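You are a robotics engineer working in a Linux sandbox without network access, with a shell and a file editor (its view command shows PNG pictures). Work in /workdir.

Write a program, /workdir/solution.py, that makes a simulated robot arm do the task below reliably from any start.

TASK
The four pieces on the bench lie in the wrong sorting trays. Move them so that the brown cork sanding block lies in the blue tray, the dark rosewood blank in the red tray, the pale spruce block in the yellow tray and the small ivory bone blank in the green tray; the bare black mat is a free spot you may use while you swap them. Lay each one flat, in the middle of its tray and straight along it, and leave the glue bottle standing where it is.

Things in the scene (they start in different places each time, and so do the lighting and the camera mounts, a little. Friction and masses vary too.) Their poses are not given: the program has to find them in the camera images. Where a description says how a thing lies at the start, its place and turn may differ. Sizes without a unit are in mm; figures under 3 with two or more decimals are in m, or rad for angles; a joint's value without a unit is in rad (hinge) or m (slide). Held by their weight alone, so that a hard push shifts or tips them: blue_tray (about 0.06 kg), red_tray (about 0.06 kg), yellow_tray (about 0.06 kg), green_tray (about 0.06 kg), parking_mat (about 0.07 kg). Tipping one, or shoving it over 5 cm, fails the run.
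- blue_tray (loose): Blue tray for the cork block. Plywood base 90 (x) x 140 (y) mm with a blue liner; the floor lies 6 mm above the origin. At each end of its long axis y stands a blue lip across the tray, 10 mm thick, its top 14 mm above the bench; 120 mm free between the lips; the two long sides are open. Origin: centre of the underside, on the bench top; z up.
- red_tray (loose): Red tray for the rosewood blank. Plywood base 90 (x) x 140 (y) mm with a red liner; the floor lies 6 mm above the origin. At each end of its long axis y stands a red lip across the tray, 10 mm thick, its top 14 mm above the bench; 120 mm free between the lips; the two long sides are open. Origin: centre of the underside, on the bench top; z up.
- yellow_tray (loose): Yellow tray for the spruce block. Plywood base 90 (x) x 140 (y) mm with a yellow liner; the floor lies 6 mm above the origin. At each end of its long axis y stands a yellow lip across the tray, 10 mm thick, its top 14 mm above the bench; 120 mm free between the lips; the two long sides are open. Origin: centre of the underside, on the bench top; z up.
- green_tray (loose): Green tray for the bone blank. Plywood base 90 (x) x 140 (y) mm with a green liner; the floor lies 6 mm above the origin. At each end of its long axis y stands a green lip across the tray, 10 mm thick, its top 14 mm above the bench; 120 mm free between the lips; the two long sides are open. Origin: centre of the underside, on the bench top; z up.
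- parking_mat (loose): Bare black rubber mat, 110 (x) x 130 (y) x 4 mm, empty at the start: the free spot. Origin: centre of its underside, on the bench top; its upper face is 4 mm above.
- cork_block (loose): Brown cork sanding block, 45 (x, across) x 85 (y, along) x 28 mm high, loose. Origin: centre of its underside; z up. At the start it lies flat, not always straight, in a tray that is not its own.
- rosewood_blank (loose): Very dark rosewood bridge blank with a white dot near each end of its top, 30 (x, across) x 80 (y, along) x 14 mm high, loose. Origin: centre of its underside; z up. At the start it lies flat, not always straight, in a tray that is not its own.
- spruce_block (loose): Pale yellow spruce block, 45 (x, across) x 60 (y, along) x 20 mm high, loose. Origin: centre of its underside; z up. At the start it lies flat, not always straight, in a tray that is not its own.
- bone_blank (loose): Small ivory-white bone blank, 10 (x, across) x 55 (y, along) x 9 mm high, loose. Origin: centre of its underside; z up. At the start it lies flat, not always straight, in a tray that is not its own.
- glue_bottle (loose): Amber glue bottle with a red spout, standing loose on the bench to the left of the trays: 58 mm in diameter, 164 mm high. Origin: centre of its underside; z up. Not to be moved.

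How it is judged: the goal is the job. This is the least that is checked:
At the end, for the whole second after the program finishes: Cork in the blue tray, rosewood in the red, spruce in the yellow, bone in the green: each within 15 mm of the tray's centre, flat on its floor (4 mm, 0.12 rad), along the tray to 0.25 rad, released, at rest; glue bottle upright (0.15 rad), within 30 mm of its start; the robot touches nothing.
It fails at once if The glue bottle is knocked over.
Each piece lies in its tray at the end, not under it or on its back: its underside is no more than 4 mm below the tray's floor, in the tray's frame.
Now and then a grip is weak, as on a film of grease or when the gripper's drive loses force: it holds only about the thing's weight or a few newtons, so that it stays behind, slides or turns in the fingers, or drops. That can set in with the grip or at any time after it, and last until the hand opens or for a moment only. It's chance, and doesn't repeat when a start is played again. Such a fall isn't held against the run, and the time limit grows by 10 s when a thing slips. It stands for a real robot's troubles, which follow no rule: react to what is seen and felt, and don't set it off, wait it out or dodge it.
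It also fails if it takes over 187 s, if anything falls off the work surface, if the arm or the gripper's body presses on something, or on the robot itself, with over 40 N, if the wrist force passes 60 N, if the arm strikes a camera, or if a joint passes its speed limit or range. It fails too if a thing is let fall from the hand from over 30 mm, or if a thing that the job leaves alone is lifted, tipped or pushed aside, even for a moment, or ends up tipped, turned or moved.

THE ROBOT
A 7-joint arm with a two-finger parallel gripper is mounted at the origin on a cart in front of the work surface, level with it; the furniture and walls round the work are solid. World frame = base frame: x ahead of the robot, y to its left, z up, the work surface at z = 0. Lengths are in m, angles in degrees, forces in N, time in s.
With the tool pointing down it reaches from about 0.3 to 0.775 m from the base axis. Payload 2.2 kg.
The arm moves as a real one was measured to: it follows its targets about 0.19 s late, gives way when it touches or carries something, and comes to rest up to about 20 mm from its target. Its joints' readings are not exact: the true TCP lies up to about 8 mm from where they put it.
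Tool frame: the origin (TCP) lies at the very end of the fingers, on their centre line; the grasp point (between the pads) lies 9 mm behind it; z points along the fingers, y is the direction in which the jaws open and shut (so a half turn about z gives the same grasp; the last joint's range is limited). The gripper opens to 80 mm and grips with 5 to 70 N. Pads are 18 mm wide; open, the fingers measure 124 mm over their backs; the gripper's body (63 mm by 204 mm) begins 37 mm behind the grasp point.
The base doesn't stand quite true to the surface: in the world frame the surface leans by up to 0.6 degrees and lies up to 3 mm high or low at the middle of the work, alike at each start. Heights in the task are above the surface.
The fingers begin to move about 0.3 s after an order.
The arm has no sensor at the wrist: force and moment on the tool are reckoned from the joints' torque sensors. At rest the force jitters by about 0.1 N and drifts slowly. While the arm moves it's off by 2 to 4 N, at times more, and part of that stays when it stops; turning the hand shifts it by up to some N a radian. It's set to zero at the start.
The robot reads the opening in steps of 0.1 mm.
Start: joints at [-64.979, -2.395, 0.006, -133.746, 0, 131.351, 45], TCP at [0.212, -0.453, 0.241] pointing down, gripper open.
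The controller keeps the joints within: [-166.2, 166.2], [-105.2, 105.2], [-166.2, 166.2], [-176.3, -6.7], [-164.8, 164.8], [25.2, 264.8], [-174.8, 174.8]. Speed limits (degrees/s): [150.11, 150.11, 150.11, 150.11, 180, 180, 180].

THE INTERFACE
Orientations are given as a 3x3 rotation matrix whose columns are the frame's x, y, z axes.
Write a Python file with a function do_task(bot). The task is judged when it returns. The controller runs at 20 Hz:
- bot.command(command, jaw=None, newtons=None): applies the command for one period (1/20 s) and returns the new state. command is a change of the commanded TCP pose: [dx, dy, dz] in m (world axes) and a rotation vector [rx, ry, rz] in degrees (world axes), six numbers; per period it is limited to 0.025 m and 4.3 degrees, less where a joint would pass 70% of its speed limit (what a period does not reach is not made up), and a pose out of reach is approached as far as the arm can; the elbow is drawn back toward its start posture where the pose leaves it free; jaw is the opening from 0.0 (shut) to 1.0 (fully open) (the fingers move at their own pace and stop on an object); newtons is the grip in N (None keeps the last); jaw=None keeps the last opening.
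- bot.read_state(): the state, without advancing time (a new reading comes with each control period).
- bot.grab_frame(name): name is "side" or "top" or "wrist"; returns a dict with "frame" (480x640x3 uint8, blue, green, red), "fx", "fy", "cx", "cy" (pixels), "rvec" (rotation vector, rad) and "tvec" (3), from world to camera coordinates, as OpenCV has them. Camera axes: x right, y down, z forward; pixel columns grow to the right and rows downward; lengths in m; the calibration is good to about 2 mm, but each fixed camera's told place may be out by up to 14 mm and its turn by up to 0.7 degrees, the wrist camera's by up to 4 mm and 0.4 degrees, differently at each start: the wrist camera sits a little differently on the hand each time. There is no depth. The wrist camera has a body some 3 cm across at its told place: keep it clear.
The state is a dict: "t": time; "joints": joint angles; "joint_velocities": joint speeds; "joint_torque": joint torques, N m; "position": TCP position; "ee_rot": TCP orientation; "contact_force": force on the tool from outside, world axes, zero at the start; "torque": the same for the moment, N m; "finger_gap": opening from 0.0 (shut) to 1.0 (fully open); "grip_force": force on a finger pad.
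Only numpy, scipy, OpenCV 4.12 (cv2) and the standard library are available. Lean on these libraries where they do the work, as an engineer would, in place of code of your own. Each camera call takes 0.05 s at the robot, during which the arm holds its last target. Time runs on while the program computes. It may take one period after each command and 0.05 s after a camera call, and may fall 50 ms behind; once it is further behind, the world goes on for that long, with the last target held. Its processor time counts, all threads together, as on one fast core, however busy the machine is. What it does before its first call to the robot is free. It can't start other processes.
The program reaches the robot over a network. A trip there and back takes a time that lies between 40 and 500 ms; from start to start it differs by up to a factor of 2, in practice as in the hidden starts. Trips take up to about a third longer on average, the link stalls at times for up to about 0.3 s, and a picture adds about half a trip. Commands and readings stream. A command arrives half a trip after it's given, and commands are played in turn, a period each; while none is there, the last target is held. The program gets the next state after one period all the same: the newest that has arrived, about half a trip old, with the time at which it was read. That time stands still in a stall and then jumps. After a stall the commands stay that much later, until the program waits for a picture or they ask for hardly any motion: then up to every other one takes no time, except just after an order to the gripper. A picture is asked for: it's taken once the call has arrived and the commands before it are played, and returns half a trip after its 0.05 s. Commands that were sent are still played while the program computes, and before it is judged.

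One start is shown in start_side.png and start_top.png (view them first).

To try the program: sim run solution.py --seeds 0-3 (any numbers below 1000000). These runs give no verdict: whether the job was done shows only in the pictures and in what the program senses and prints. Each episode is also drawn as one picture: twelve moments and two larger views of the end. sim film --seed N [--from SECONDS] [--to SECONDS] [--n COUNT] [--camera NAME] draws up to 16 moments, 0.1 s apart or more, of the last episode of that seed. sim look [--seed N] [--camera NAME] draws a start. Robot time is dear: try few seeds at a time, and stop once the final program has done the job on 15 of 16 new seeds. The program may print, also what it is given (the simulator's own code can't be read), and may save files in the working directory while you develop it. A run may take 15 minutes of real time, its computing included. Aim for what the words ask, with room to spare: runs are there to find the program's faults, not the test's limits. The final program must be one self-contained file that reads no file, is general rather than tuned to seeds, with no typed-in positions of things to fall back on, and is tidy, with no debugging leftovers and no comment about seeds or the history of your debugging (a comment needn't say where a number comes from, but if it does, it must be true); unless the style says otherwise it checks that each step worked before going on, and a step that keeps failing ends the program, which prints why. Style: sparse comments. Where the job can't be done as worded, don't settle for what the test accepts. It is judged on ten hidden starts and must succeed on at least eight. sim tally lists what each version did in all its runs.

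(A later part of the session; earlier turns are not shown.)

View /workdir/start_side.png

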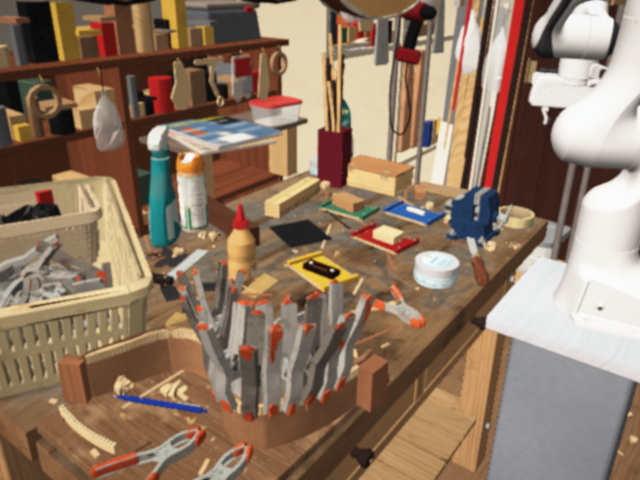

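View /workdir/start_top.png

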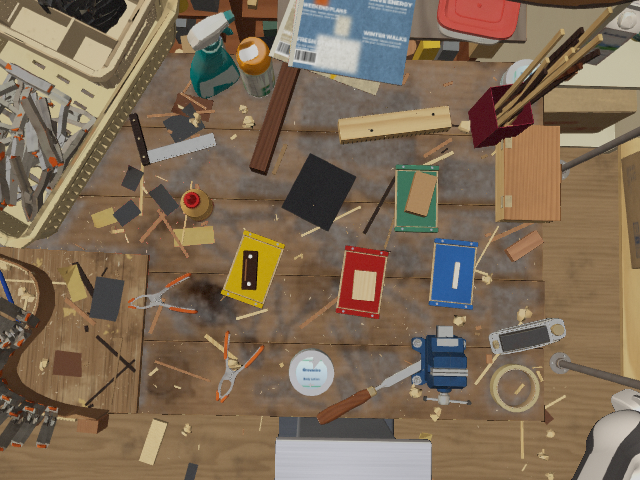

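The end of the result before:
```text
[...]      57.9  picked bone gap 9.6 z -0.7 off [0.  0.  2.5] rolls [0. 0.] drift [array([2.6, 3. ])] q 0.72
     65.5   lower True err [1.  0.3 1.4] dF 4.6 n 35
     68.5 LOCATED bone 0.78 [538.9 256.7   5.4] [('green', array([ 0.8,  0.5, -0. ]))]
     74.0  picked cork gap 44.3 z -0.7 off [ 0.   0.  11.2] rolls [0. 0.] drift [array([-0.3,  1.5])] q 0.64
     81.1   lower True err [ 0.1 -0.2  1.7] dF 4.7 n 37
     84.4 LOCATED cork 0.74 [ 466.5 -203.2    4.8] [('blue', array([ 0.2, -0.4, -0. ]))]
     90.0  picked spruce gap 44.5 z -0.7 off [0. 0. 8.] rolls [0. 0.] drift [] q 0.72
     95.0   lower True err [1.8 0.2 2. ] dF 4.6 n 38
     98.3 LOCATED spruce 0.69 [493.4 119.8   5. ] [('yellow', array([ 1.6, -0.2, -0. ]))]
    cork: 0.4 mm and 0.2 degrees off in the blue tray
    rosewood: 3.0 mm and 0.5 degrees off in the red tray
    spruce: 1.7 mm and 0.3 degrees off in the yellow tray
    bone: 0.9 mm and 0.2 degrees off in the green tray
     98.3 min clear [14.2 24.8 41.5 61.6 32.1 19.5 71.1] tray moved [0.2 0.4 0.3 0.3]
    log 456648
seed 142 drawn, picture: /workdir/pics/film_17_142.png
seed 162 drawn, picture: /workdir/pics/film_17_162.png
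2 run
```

```bash
cd /workdir; sim run solution.py --seeds 5000-5007 | tee f1.txt
```

```text
seed 5000: ran (88.53 s, 1.59 s of it while the program computed)
  peaks (forces smoothed over 0.04 s; joint_speed as a share of its limit): {'wrist_N': 5.89, 'joint_speed': 0.3}
  printed:
    cork: 1.2 mm and 0.2 degrees off in the blue tray
    rosewood: 1.3 mm and 0.2 degrees off in the red tray
    spruce: 1.8 mm and 0.1 degrees off in the yellow tray
    bone: 0.6 mm and 0.8 degrees off in the green tray
seed 5001: ran (91.23 s, 1.68 s of it while the program computed)
  peaks (forces smoothed over 0.04 s; joint_speed as a share of its limit): {'wrist_N': 7.93, 'joint_speed': 0.29}
  printed:
    cork: 0.1 mm and 0.2 degrees off in the blue tray
    rosewood: 2.4 mm and 0.1 degrees off in the red tray
    spruce: 1.9 mm and 0.4 degrees off in the yellow tray
    bone: 1.7 mm and 0.1 degrees off in the green tray
seed 5002: ran (93.08 s, 1.77 s of it while the program computed)
  peaks (forces smoothed over 0.04 s; joint_speed as a share of its limit): {'wrist_N': 6.71, 'joint_speed': 0.31}
  printed:
    cork: 1.0 mm and 0.0 degrees off in the blue tray
    rosewood: 1.0 mm and 0.5 degrees off in the red tray
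    spruce: 2.1 mm and 0.2 degrees off in the yellow tray
    bone: 1.3 mm and 0.1 degrees off in the green tray
seed 5003: ran (87.48 s, 1.75 s of it while the program computed)
  peaks (forces smoothed over 0.04 s; joint_speed as a share of its limit): {'wrist_N': 9.39, 'joint_speed': 0.3}
  printed:
    cork: 1.0 mm and 0.2 degrees off in the blue tray
    rosewood: 2.2 mm and 0.0 degrees off in the red tray
    spruce: 0.8 mm and 0.3 degrees off in the yellow tray
    bone: 1.9 mm and 0.2 degrees off in the green tray
seed 5004: ran (104.41 s, 1.86 s of it while the program computed)
  peaks (forces smoothed over 0.04 s; joint_speed as a share of its limit): {'wrist_N': 5.28, 'joint_speed': 0.32}
  printed:
    cork: 1.4 mm and 0.2 degrees off in the blue tray
    rosewood: 1.7 mm and 0.6 degrees off in the red tray
    spruce: 0.9 mm and 0.7 degrees off in the yellow tray
    bone: 0.8 mm and 0.4 degrees off in the green tray
seed 5005: ran (97.77 s, 1.77 s of it while the program computed)
  peaks (forces smoothed over 0.04 s; joint_speed as a share of its limit): {'wrist_N': 5.19, 'joint_speed': 0.34}
  printed:
    cork: 1.3 mm and 0.6 degrees off in the blue tray
    rosewood: 0.6 mm and 0.2 degrees off in the red tray
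    spruce: 1.4 mm and 0.2 degrees off in the yellow tray
    bone: 0.8 mm and 0.0 degrees off in the green tray
seed 5006: ran (93.42 s, 1.65 s of it while the program computed)
  peaks (forces smoothed over 0.04 s; joint_speed as a share of its limit): {'wrist_N': 5.77, 'joint_speed': 0.25}
  printed:
    cork: 0.7 mm and 0.3 degrees off in the blue tray
    rosewood: 2.2 mm and 0.3 degrees off in the red tray
    spruce: 0.3 mm and 0.6 degrees off in the yellow tray
    bone: 0.4 mm and 0.2 degrees off in the green tray
seed 5007: ran (110.4 s, 1.82 s of it while the program computed)
  peaks (forces smoothed over 0.04 s; joint_speed as a share of its limit): {'wrist_N': 7.14, 'joint_speed': 0.3}
  printed:
    cork: 1.1 mm and 0.0 degrees off in the blue tray
    rosewood: 1.3 mm and 0.3 degrees off in the red tray
    spruce: 0.4 mm and 0.1 degrees off in the yellow tray
    bone: 2.1 mm and 0.2 degrees off in the green tray
seed 5000 drawn, picture: /workdir/pics/film_25_5000.png
seed 5001 drawn, picture: /workdir/pics/film_25_5001.png
seed 5002 drawn, picture: /workdir/pics/film_25_5002.png
seed 5003 drawn, picture: /workdir/pics/film_25_5003.png
seed 5004 drawn, picture: /workdir/pics/film_25_5004.png
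seed 5005 drawn, picture: /workdir/pics/film_25_5005.png
seed 5006 drawn, picture: /workdir/pics/film_25_5006.png
seed 5007 drawn, picture: /workdir/pics/film_25_5007.png
8 run
```

```bash
cd /workdir; sim run solution.py --seeds 5008-5015 | tee f2.txt | grep -v drawn; python3 -c "
import cv2,glob,numpy as np
for n,r in (('m.png',range(5000,5008)),('m2.png',range(5008,5016))):
    I=[]
    for s in r:
        im=cv2.imread(glob.glob(f'pics/film_*_{s}.png')[-1])[675:];im=np.hstack([im[:,130:470],im[:,680:]]);cv2.putText(im,str(s),(5,440),0,.8,(255,255,255),2);I.append(im)
    cv2.imwrite(n,np.vstack([np.hstack(I[k:k+2]) for k in range(0,8,2)]))"; sim tally
```

View /workdir/m.png

View /workdir/m2.png

```text
seed 5008: ran (110.07 s, 1.93 s of it while the program computed)
  peaks (forces smoothed over 0.04 s; joint_speed as a share of its limit): {'wrist_N': 9.69, 'joint_speed': 0.34}
  printed:
    cork: 0.8 mm and 0.2 degrees off in the blue tray
    rosewood: 4.3 mm and 0.7 degrees off in the red tray
    spruce: 0.4 mm and 0.1 degrees off in the yellow tray
    bone: 1.1 mm and 0.1 degrees off in the green tray
seed 5009: ran (102.74 s, 1.72 s of it while the program computed)
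  peaks (forces smoothed over 0.04 s; joint_speed as a share of its limit): {'wrist_N': 5.53, 'joint_speed': 0.31}
  printed:
    cork: 1.1 mm and 0.2 degrees off in the blue tray
    rosewood: 1.2 mm and 0.3 degrees off in the red tray
    spruce: 2.0 mm and 0.1 degrees off in the yellow tray
    bone: 1.0 mm and 0.2 degrees off in the green tray
seed 5010: ran (96.73 s, 1.75 s of it while the program computed)
  peaks (forces smoothed over 0.04 s; joint_speed as a share of its limit): {'wrist_N': 5.66, 'joint_speed': 0.33}
  printed:
    Moving the bone: it slipped from the fingers.
    cork: 0.6 mm and 0.5 degrees off in the blue tray
    rosewood: 1.2 mm and 0.3 degrees off in the red tray
    spruce: 1.1 mm and 0.4 degrees off in the yellow tray
    bone: 1.1 mm and 0.4 degrees off in the green tray
seed 5011: ran (103.17 s, 2.02 s of it while the program computed)
  peaks (forces smoothed over 0.04 s; joint_speed as a share of its limit): {'wrist_N': 7.33, 'joint_speed': 0.34}
  printed:
    cork: 1.0 mm and 0.2 degrees off in the blue tray
    rosewood: 0.7 mm and 0.1 degrees off in the red tray
    spruce: 1.4 mm and 0.1 degrees off in the yellow tray
    bone: 2.5 mm and 0.2 degrees off in the green tray
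seed 5012: ran (110.9 s, 2.0 s of it while the program computed)
  peaks (forces smoothed over 0.04 s; joint_speed as a share of its limit): {'wrist_N': 9.18, 'joint_speed': 0.34}
  printed:
    Moving the cork: it slipped from the fingers.
    cork: 1.6 mm and 0.6 degrees off in the blue tray
    rosewood: 1.1 mm and 0.3 degrees off in the red tray
    spruce: 0.3 mm and 0.1 degrees off in the yellow tray
    bone: 0.3 mm and 0.2 degrees off in the green tray
seed 5013: ran (102.97 s, 1.75 s of it while the program computed)
  peaks (forces smoothed over 0.04 s; joint_speed as a share of its limit): {'wrist_N': 7.84, 'joint_speed': 0.35}
  printed:
    cork: 1.3 mm and 0.3 degrees off in the blue tray
    rosewood: 1.6 mm and 0.3 degrees off in the red tray
    spruce: 1.0 mm and 0.1 degrees off in the yellow tray
    bone: 2.3 mm and 0.2 degrees off in the green tray
seed 5014: ran (85.44 s, 1.68 s of it while the program computed)
  peaks (forces smoothed over 0.04 s; joint_speed as a share of its limit): {'wrist_N': 9.64, 'joint_speed': 0.32}
  printed:
    cork: 3.6 mm and 0.5 degrees off in the blue tray
    rosewood: 3.0 mm and 0.3 degrees off in the red tray
    spruce: 1.2 mm and 0.4 degrees off in the yellow tray
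    bone: 1.6 mm and 0.3 degrees off in the green tray
seed 5015: ran (84.67 s, 1.69 s of it while the program computed)
  peaks (forces smoothed over 0.04 s; joint_speed as a share of its limit): {'wrist_N': 5.12, 'joint_speed': 0.34}
  printed:
    cork: 1.2 mm and 0.5 degrees off in the blue tray
    rosewood: 1.2 mm and 0.3 degrees off in the red tray
    spruce: 2.1 mm and 0.2 degrees off in the yellow tray
    bone: 1.2 mm and 0.2 degrees off in the green tray
8 run
version 1, probe0.py: 4 runs, on seeds 0-3; peak wrist force 0 N, highest fall 0 mm, largest shift of a thing to be left alone 1 mm
version 2, probe1.py: 2 runs, on seeds 0-1; peak wrist force 1 N, highest fall 0 mm, largest shift of a thing to be left alone 0 mm
version 3, dbg.py: 2 runs, on seeds 0-1; peak wrist force 11 N, highest fall 0 mm, largest shift of a thing to be left alone 0 mm
version 4, dbg.py: 2 runs, on seeds 2,19; peak wrist force 11 N, highest fall 0 mm, largest shift of a thing to be left alone 0 mm
version 5, dbg.py: 2 runs, on seeds 19,26; peak wrist force 11 N, highest fall 2 mm, largest shift of a thing to be left alone 0 mm
version 6, dbg_drop.py: 3 runs, on seeds 12,21,35; peak wrist force 7 N, highest fall 36 mm, largest shift of a thing to be left alone 0 mm
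version 7, dbg.py: 2 runs, on seeds 142,162; peak wrist force 8 N, highest fall 2 mm, largest shift of a thing to be left alone 0 mm
version 8, solution.py as it stands: 16 runs, on seeds 5000-5015; peak wrist force 10 N, highest fall 0 mm, largest shift of a thing to be left alone 0 mm
```

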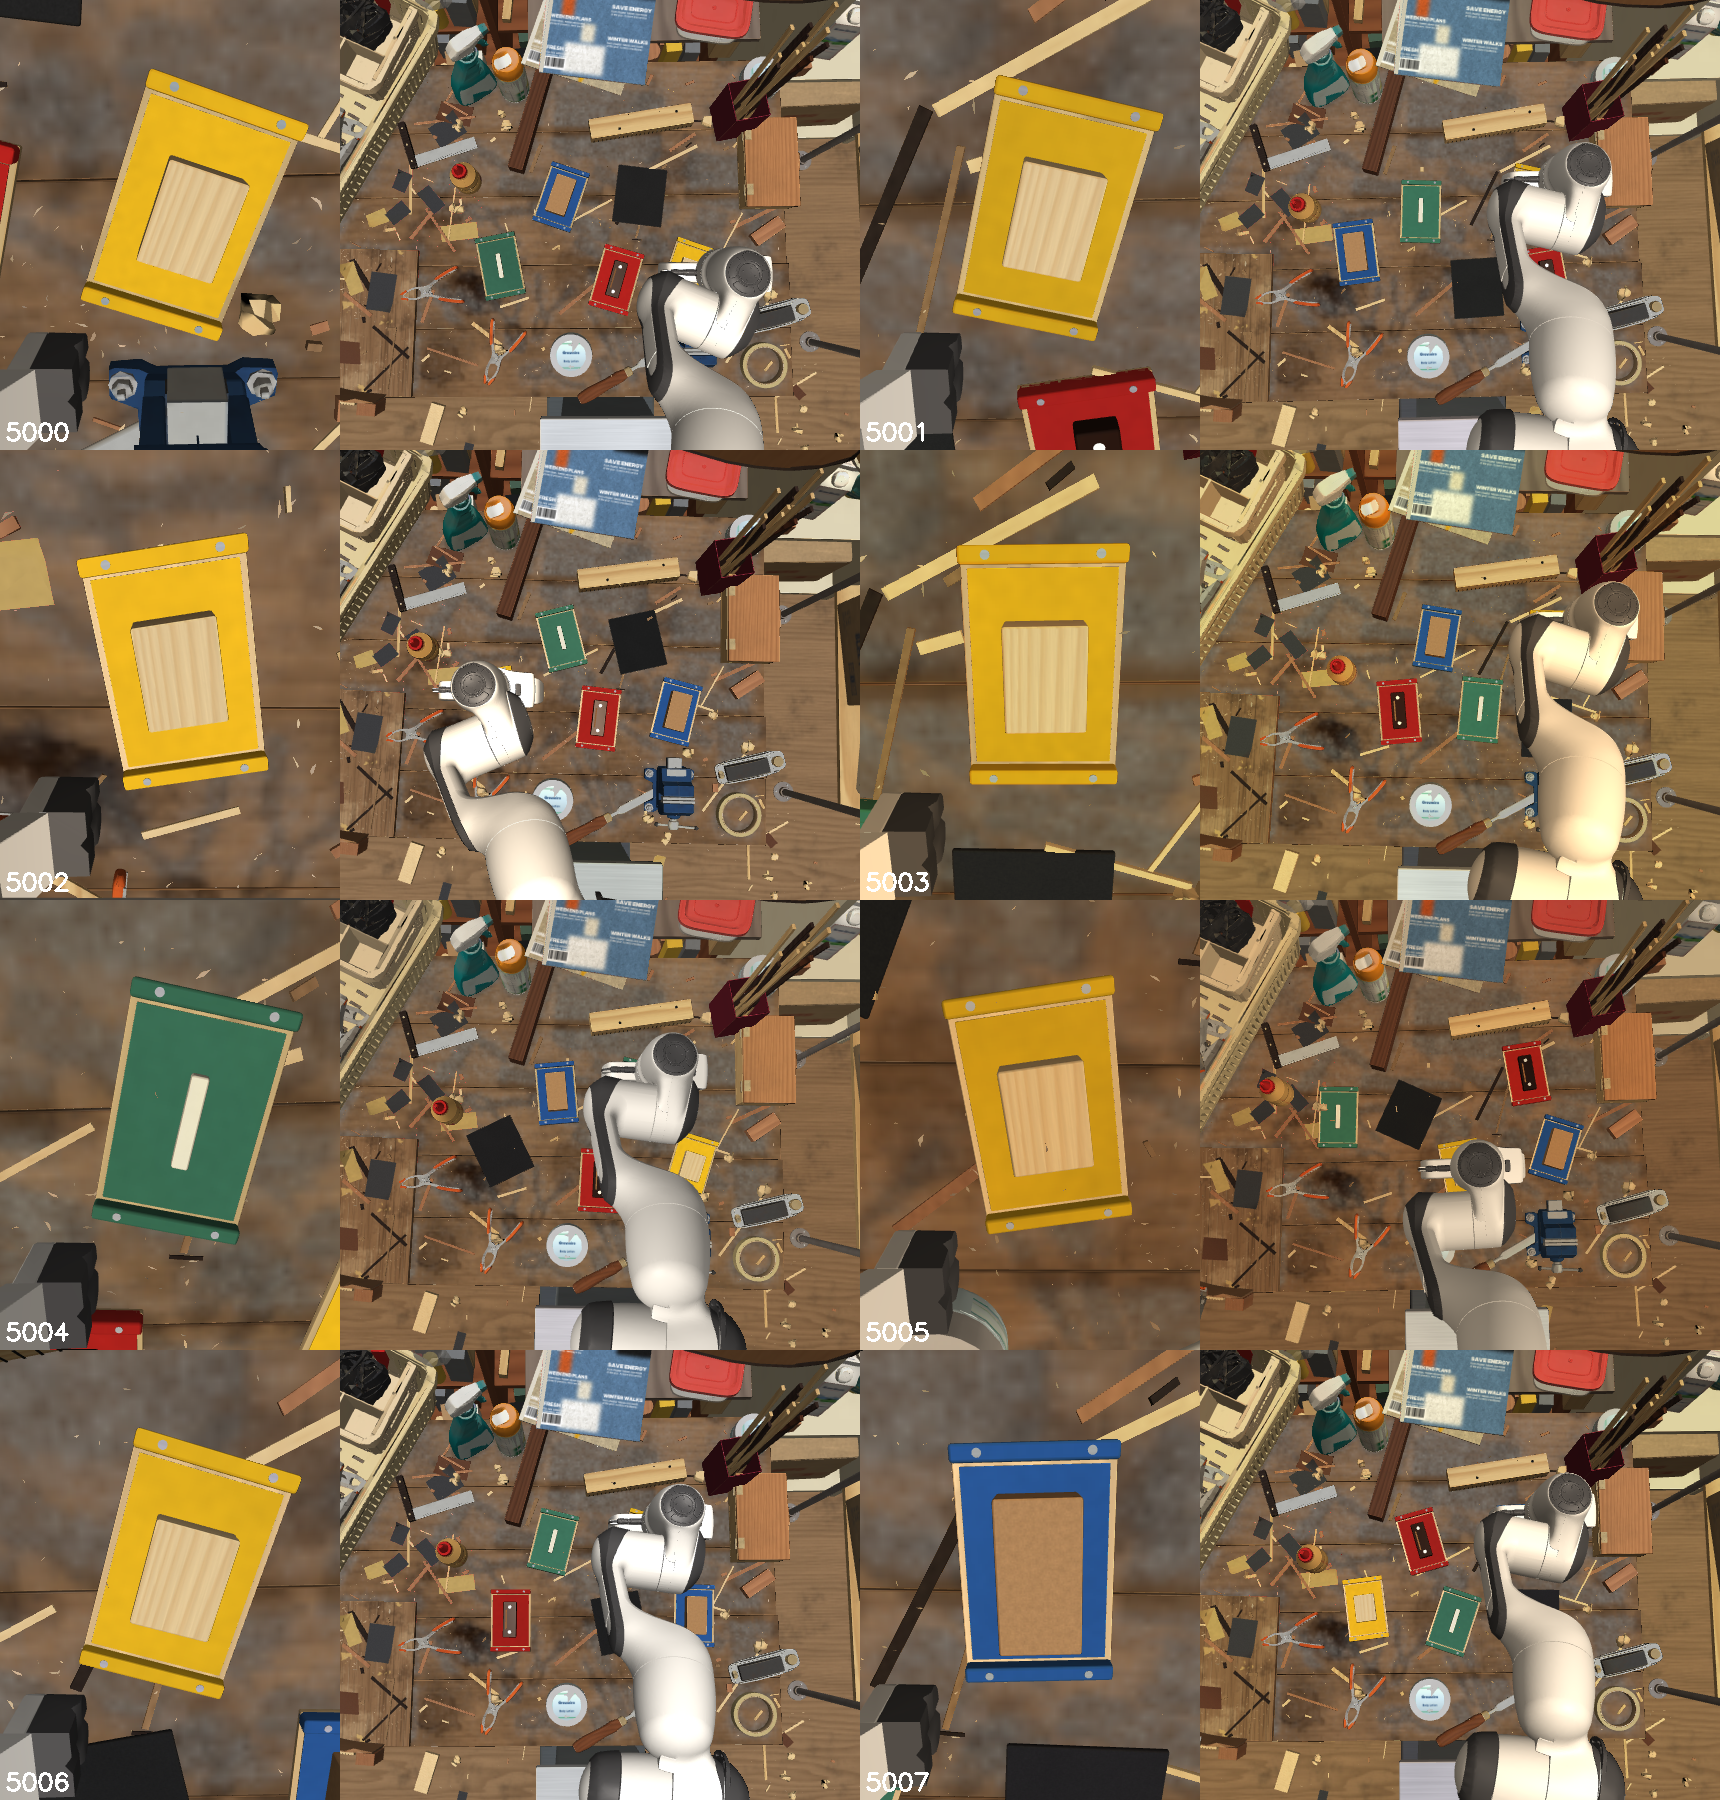

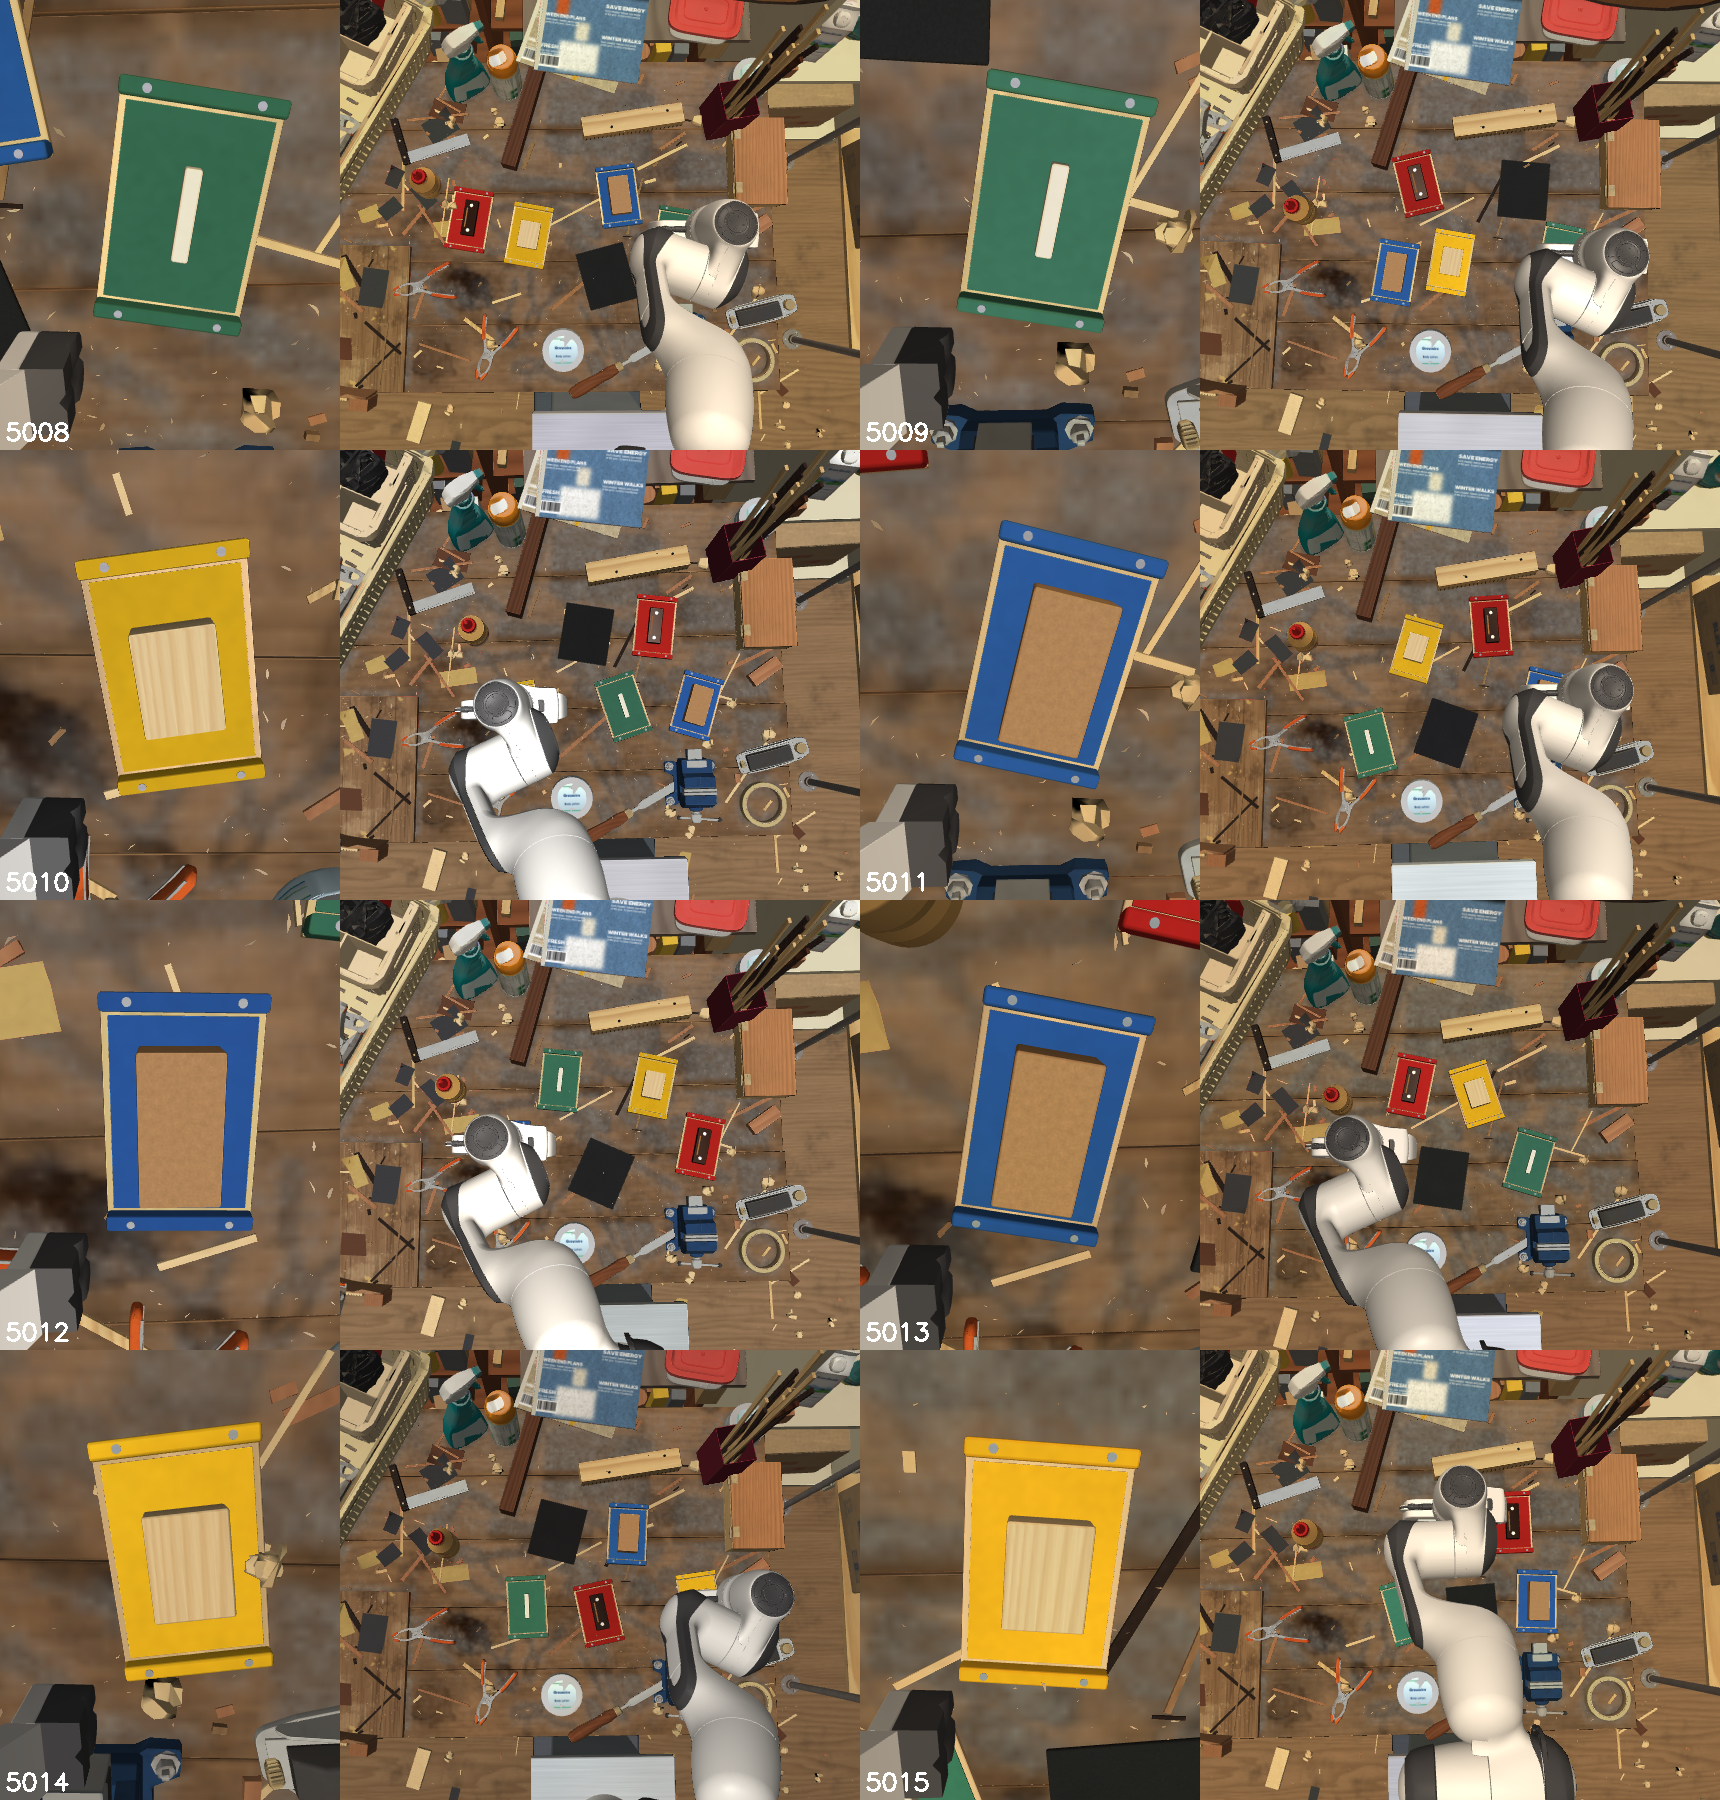

